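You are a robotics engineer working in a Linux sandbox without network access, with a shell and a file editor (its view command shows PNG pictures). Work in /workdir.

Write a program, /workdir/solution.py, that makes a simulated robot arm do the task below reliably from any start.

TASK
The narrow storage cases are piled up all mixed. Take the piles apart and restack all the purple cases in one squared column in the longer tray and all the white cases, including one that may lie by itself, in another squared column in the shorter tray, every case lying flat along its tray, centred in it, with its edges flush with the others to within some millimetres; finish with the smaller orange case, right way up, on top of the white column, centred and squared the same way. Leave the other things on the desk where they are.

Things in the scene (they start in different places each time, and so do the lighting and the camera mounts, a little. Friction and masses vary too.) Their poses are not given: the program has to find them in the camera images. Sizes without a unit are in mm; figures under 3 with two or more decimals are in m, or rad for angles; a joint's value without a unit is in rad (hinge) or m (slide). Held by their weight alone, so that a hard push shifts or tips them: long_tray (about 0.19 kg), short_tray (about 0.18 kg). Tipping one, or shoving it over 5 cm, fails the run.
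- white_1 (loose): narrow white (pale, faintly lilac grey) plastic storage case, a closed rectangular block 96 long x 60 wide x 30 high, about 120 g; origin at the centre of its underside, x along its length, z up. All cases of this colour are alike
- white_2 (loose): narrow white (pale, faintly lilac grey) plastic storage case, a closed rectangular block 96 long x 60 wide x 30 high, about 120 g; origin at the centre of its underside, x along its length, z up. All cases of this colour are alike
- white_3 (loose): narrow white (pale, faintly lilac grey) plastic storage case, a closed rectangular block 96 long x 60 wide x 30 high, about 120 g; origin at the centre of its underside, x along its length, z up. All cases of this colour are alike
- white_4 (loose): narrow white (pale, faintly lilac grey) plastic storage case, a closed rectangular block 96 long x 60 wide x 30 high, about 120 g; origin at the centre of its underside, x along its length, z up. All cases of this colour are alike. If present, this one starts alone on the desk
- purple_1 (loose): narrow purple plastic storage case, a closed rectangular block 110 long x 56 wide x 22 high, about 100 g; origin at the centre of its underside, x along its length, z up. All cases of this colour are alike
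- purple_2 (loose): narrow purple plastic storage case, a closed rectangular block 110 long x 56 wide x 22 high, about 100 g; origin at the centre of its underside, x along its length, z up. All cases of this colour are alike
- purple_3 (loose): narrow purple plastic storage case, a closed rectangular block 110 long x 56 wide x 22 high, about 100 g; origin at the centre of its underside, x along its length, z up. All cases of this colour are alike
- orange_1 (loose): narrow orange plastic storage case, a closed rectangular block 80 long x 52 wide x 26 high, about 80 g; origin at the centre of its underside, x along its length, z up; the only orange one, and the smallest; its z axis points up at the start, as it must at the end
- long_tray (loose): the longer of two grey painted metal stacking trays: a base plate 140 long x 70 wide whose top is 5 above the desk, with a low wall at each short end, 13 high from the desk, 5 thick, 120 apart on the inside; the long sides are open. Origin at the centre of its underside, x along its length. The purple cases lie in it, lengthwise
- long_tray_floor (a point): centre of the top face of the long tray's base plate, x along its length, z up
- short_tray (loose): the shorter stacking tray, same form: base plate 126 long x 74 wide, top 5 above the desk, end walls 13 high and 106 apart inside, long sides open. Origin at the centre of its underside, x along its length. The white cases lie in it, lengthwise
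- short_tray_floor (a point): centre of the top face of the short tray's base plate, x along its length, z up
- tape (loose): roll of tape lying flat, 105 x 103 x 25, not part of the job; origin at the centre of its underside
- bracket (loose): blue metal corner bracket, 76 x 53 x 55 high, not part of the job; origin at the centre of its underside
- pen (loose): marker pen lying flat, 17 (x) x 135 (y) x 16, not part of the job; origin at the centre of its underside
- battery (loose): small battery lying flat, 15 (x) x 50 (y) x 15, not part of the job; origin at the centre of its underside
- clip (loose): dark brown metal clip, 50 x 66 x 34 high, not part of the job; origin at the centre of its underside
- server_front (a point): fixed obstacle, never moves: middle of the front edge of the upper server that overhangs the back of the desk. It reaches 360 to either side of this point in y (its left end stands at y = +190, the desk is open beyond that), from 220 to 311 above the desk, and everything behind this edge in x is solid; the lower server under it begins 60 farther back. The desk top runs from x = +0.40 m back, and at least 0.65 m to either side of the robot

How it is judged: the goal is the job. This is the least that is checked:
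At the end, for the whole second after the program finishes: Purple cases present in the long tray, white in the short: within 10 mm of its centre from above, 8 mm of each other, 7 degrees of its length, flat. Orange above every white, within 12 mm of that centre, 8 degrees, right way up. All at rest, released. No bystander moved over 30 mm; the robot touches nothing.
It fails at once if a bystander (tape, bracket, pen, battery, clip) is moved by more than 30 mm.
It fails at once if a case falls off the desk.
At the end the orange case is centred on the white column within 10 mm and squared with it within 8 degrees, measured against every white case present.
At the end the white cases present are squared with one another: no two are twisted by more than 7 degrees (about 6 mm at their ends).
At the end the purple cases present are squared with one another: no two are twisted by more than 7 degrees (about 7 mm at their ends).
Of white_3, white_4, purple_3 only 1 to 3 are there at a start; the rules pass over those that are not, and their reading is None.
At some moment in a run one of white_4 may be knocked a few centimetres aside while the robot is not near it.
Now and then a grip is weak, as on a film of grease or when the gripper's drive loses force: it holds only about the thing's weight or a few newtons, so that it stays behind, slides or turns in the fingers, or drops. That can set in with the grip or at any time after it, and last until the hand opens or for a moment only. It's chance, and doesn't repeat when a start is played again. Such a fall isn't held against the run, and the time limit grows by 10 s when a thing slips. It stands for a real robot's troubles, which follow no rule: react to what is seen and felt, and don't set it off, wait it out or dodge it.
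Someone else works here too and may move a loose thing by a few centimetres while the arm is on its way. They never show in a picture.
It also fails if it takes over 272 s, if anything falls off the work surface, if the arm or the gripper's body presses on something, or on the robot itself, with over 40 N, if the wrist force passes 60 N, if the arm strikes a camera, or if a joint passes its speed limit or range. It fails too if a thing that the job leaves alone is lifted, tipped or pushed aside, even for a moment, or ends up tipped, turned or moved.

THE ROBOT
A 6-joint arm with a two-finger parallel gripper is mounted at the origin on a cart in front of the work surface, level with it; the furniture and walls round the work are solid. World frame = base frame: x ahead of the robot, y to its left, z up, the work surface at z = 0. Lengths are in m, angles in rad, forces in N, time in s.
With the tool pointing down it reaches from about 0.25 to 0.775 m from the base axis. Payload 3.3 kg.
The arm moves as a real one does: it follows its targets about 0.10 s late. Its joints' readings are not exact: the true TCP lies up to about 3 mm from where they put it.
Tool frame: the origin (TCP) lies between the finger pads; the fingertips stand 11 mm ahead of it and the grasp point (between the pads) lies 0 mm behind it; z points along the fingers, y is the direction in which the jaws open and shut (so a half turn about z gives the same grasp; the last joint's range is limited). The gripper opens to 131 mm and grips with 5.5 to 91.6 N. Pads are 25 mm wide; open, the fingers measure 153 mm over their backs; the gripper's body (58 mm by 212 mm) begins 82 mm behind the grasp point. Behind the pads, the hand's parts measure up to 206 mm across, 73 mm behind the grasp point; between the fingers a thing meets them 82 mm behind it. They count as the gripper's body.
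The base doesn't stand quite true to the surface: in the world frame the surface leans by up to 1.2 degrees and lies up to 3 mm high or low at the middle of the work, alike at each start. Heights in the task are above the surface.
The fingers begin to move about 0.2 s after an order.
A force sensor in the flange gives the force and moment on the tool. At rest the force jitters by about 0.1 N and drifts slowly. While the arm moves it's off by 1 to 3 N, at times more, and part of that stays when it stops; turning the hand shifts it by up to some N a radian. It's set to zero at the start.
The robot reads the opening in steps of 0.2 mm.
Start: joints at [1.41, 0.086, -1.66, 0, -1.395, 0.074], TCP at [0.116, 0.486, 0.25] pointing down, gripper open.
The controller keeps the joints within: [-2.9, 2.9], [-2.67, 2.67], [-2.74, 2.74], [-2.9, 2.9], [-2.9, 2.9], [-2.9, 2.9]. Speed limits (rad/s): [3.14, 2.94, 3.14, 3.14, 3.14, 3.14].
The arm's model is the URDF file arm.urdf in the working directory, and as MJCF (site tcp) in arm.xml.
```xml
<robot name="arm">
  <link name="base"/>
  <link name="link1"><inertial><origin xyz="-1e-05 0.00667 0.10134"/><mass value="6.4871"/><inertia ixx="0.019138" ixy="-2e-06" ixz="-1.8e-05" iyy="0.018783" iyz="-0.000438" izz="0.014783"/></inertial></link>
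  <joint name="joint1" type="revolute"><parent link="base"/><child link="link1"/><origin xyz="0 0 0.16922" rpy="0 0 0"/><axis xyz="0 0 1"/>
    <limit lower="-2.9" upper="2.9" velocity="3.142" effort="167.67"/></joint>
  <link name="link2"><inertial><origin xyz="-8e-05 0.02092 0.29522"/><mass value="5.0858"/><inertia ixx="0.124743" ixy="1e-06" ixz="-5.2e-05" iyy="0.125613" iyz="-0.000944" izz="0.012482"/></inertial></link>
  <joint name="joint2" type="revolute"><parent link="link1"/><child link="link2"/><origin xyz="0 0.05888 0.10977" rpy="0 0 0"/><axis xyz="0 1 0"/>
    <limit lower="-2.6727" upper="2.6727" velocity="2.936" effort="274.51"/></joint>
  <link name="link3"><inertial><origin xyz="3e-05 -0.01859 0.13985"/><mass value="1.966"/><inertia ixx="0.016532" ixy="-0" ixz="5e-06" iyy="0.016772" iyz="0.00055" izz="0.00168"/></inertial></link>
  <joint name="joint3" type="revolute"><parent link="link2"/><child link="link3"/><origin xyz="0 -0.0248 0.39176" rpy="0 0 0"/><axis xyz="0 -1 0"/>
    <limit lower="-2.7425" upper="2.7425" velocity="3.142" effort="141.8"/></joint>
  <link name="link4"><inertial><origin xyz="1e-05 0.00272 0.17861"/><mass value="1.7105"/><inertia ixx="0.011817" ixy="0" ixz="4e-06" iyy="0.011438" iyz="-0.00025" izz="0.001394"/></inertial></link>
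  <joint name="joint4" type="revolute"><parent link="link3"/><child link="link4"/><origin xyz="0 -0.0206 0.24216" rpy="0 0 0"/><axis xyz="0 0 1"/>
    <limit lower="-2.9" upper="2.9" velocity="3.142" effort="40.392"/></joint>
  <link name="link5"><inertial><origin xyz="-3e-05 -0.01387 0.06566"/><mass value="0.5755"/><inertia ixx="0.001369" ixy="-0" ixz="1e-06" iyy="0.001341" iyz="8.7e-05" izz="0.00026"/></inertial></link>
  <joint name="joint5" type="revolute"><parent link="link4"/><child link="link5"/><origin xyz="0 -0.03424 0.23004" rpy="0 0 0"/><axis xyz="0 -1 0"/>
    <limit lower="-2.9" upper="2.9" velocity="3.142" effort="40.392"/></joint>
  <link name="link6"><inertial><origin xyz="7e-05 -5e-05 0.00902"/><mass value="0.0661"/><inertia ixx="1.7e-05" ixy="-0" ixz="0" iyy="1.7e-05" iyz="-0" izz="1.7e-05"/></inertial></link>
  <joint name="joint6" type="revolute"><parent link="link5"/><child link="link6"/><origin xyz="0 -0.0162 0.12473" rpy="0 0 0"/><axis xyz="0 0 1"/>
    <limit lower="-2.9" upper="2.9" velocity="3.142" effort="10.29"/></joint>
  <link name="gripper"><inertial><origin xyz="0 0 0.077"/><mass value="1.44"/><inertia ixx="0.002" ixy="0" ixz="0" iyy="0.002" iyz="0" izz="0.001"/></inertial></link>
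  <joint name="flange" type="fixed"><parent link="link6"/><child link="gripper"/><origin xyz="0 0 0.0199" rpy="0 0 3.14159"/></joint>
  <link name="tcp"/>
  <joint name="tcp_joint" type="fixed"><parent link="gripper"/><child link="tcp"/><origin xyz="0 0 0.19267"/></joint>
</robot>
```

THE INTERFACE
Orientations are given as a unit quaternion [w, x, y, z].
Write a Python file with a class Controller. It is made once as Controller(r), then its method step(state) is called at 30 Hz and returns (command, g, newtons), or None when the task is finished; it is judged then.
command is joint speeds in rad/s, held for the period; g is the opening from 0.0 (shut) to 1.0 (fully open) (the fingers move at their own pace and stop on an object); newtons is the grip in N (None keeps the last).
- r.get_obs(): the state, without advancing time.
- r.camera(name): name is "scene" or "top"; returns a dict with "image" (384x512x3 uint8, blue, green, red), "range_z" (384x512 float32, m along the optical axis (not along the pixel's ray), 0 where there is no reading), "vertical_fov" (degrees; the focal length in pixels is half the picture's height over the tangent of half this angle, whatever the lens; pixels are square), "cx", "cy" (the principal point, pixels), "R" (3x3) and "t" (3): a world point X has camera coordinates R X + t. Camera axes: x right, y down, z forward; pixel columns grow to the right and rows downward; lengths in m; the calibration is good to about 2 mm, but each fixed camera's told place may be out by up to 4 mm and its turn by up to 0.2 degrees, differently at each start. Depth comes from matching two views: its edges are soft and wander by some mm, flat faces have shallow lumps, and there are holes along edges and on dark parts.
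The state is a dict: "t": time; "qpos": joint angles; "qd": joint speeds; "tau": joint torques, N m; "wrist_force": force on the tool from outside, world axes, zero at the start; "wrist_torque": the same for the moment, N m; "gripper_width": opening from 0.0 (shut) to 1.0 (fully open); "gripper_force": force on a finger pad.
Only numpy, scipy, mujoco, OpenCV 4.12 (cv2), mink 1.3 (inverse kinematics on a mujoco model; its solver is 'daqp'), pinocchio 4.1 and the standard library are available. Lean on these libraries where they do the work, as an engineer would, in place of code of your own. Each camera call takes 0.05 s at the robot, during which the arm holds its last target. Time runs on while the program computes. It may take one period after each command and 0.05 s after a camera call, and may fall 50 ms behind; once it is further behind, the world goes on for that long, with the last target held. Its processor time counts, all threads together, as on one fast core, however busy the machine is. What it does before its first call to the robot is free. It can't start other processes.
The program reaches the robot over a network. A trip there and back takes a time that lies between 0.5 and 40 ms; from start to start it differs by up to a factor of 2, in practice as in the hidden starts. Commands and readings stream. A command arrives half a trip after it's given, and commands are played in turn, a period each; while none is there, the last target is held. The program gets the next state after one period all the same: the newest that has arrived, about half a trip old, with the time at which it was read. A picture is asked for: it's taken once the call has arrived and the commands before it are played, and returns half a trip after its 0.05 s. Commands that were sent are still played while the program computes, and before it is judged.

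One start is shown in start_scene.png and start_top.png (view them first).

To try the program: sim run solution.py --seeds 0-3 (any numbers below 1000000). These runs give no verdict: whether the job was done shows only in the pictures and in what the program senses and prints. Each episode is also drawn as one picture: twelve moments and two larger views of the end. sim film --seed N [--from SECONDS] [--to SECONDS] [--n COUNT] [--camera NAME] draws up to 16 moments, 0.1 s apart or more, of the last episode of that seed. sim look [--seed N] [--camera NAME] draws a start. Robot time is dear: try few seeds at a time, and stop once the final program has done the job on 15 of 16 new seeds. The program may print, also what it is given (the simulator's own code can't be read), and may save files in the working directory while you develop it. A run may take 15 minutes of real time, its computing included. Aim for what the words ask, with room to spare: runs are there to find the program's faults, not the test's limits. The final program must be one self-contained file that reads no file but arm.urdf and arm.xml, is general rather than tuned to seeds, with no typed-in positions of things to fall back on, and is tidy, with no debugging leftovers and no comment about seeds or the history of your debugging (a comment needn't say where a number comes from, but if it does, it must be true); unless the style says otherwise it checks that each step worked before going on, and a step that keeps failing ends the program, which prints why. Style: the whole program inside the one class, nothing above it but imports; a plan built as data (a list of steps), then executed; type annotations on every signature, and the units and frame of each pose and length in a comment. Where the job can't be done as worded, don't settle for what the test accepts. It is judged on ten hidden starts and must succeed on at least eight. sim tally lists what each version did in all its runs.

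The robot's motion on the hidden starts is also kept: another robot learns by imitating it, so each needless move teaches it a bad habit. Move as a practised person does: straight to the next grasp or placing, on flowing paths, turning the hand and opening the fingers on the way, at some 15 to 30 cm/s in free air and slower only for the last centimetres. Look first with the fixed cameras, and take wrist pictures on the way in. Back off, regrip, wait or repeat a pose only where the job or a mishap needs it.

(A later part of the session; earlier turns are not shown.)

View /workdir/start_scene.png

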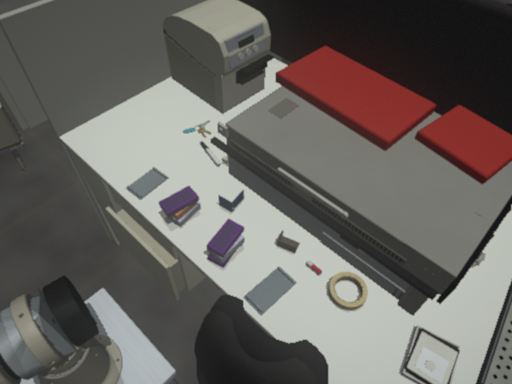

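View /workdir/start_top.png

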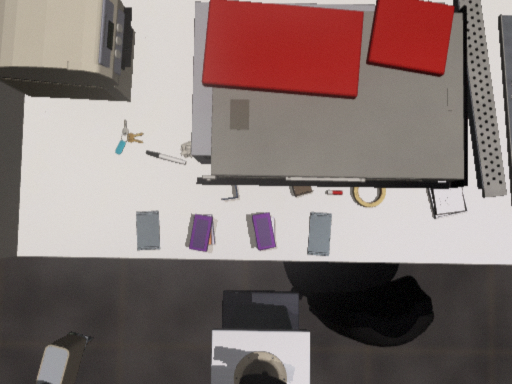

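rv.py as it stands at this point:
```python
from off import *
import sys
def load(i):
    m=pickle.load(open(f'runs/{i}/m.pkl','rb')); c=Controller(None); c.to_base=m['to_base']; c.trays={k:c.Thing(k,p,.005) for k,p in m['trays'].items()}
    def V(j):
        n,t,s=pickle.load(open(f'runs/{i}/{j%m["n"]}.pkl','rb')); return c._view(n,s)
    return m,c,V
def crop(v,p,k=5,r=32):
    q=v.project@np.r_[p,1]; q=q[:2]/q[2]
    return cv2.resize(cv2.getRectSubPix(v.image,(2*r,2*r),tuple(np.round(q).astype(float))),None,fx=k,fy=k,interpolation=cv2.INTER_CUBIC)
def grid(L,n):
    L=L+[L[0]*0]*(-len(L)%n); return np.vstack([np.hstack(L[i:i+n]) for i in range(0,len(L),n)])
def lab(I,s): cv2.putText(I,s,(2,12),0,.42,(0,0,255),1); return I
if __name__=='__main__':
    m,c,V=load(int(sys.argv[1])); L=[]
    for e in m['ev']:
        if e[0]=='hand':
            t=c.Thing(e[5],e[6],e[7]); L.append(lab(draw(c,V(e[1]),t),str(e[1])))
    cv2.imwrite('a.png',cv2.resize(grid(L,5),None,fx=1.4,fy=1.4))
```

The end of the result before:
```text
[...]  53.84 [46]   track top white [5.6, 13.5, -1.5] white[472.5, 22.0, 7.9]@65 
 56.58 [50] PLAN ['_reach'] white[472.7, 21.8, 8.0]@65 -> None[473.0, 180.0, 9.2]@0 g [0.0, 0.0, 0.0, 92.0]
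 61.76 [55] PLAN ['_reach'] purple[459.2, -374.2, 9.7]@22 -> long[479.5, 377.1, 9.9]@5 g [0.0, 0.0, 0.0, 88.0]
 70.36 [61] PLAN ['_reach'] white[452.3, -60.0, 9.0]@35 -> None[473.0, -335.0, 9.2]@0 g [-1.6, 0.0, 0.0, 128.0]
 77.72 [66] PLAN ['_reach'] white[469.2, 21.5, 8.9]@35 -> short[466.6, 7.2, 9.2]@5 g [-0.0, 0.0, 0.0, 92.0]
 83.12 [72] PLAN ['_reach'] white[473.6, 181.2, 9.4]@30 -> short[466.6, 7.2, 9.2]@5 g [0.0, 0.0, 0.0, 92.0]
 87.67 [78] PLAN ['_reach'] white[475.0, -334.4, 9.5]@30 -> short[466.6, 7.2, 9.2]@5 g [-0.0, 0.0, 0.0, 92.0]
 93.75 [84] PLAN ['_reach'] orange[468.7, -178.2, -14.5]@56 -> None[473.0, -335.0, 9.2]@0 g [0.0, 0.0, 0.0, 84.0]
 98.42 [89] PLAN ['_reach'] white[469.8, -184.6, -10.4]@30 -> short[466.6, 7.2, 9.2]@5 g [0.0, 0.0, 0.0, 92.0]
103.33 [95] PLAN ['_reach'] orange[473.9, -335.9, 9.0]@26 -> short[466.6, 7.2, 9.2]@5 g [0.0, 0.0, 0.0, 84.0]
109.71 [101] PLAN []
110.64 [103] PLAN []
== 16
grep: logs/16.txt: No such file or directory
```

```bash
cd /workdir; sim film --seed 12 --from 8 --to 20.1 --n 16
```

```text
picture: /workdir/pics/part_0_12.png
```

View /workdir/pics/part_0_12.png

View /workdir/pics/film_31_12.png

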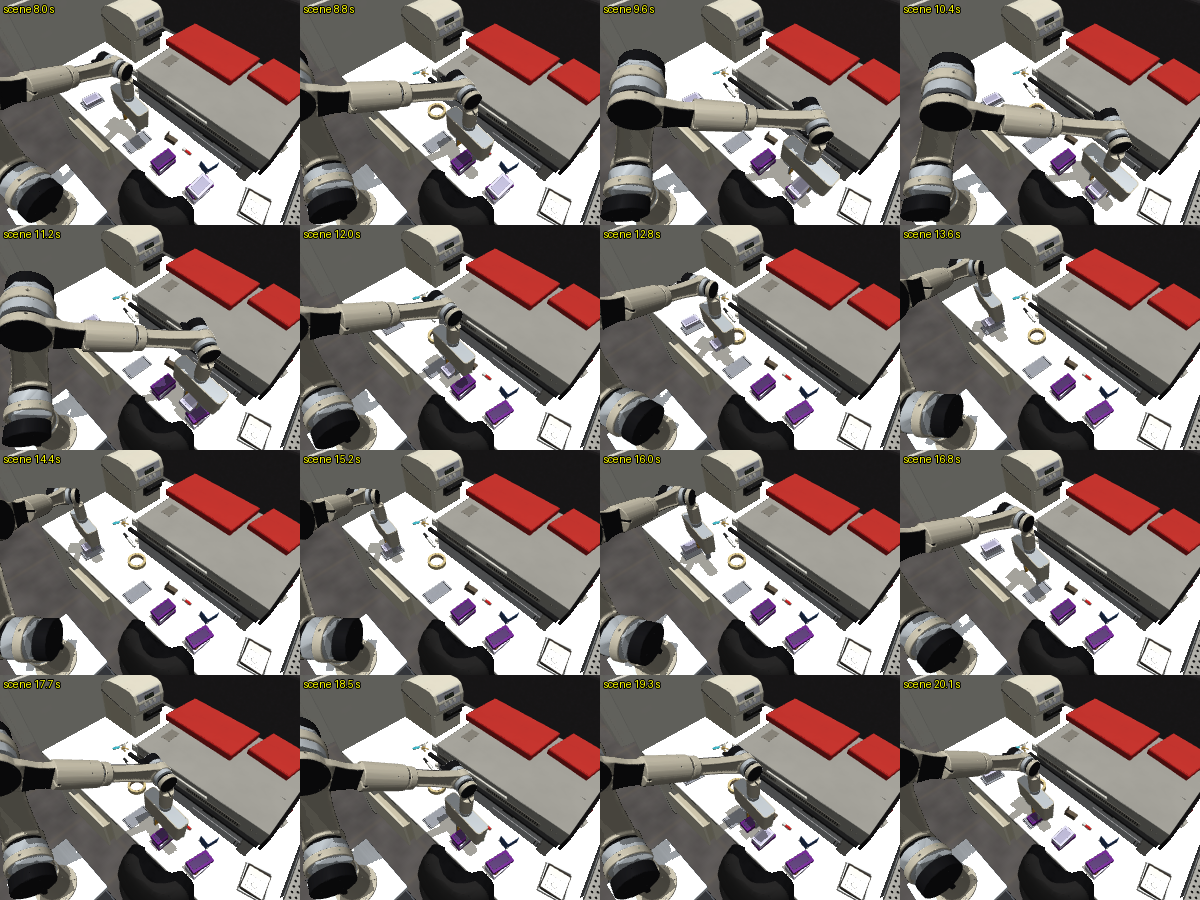

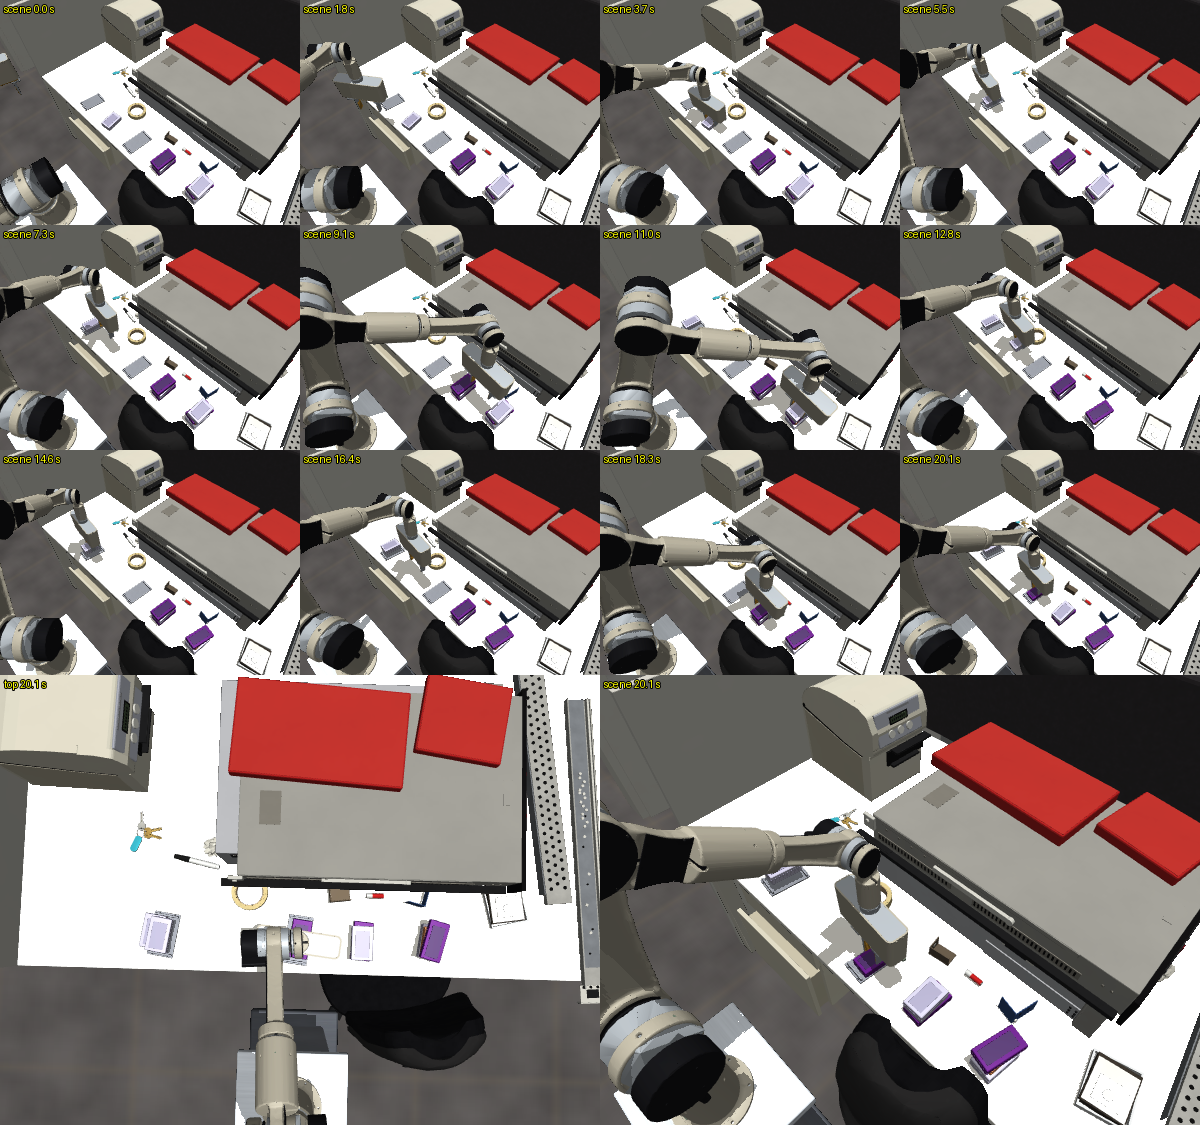

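```bash
cd /workdir; sim film --seed 12 --from 19.5 --to 20.07 --n 6; python -c "
import cv2;I=cv2.imread('pics/film_31_12.png');cv2.imwrite('a.png',cv2.resize(I[895:975,120:340],None,fx=6,fy=6,interpolation=cv2.INTER_CUBIC))"
```

View /workdir/pics/part_1_12.png

View /workdir/a.png

```text
picture: /workdir/pics/part_1_12.png
```

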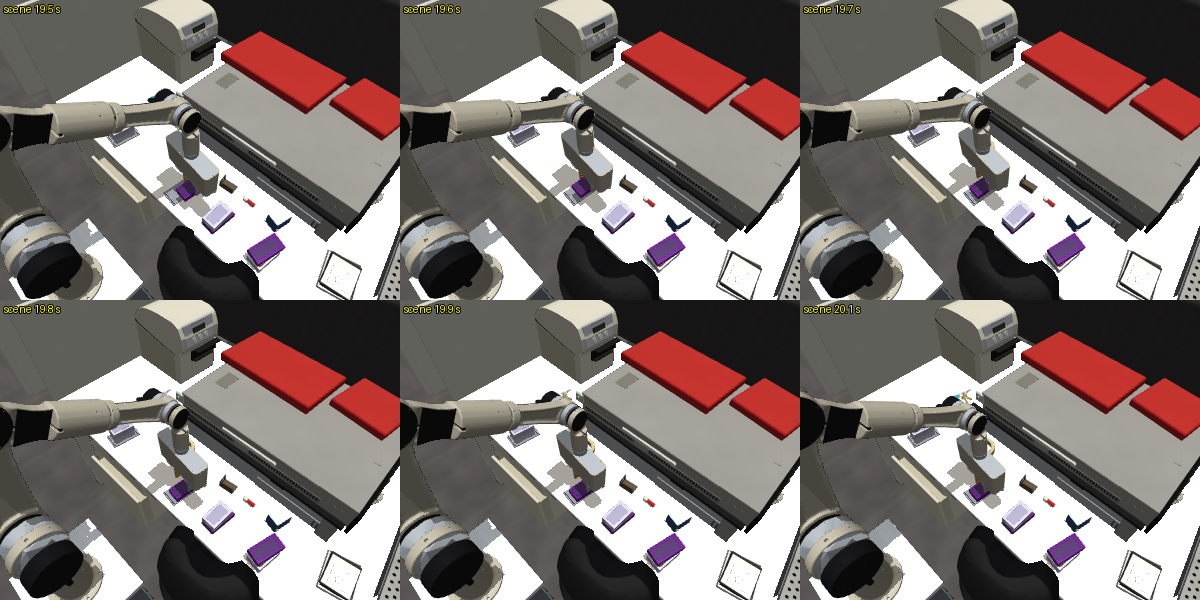

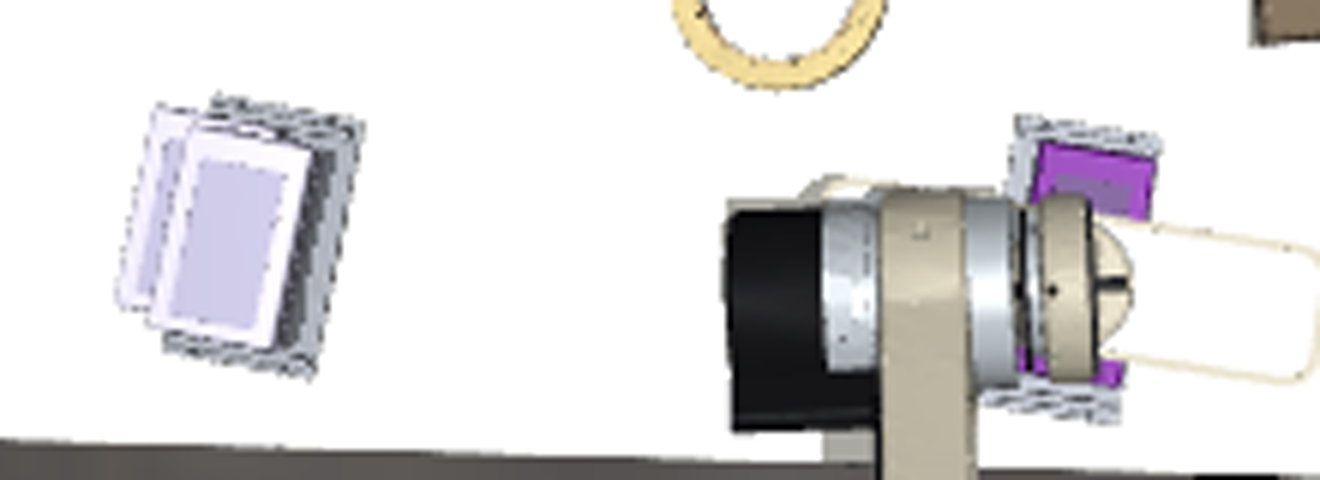

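```bash
cd /workdir; python - <<'E'
from rv import *
for i,t,what,xy in [(4,3.3,'tray',(.459,.003)),(1,1.6,'tray',(.462,.196)),(7,5.5,'tray',(.464,-.194)),(8,6.0,'tray',(.46,-.374)),(11,5.4,'tray',(.46,-.374)),(12,5.5,'tray',(.464,-.194)),(13,10.0,'tray',(.468,-.194)),
  (0,38.6,'k',(.474,-.382)),(4,46.7,'k',(.476,-.004)),(2,22.1,'k',(.467,-.195)),(6,8.3,'k',(.48,-.377)),(7,26.5,'k',(.482,.19)),(8,44.5,'k',(.44,-.385)),(9,25.3,'k',(.47,0)),(10,11.9,'k',(.475,.379)),(11,44.5,'k',(.44,-.385)),(12,26.5,'k',(.473,-.18)),(15,53.4,'k',(.467,.007)),(14,29.3,'k',(.465,-.381))]:
    m,c,V=load(i); c.desk=m['desk']; o=[]
    for dt in(-.3,0,.3):
        st=min(m['log'],key=lambda l:abs(l[0]['t']-t-dt)); c.state=st[0]; p=c._measured_hand(); o.append(np.linalg.norm(p[:2]-xy))
    print(i,t,what,np.array(o)*1e3,round(p[2]*1e3),st[4])
E
```

```text
4 3.3 tray [197.1 196.4 196.3] 75 False
1 1.6 tray [302.8 237.2 176.6] 195 False
7 5.5 tray [215.7 132.2  48.6] 154 True
8 6.0 tray [224.8 190.9 188.7] 29 True
11 5.4 tray [259.7 176.8  93.9] 72 True
12 5.5 tray [226.6 142.8  59.6] 151 True
13 10.0 tray [321.  262.  177.9] 118 True
0 38.6 k [628.9 556.3 465.6] 123 True
4 46.7 k [118.2 200.9 283.7] 104 False
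2 22.1 k [320.1 321.6 321.8] 190 False
6 8.3 k [183.  183.8 183.6] 97 False
7 26.5 k [373.  372.9 373.1] 54 False
8 44.5 k [357.  274.  181.7] 128 True
9 25.3 k [109.9 193.8 277.7] 106 False
10 11.9 k [ 85.2 169.8 252.7] 128 False
11 44.5 k [613.5 697.3 757. ] 94 False
12 26.5 k [202.2 202.3 202.3] 46 False
15 53.4 k [225.  206.2 205.1] 20 False
14 29.3 k [186.6 191.2 252.6] 78 True
```

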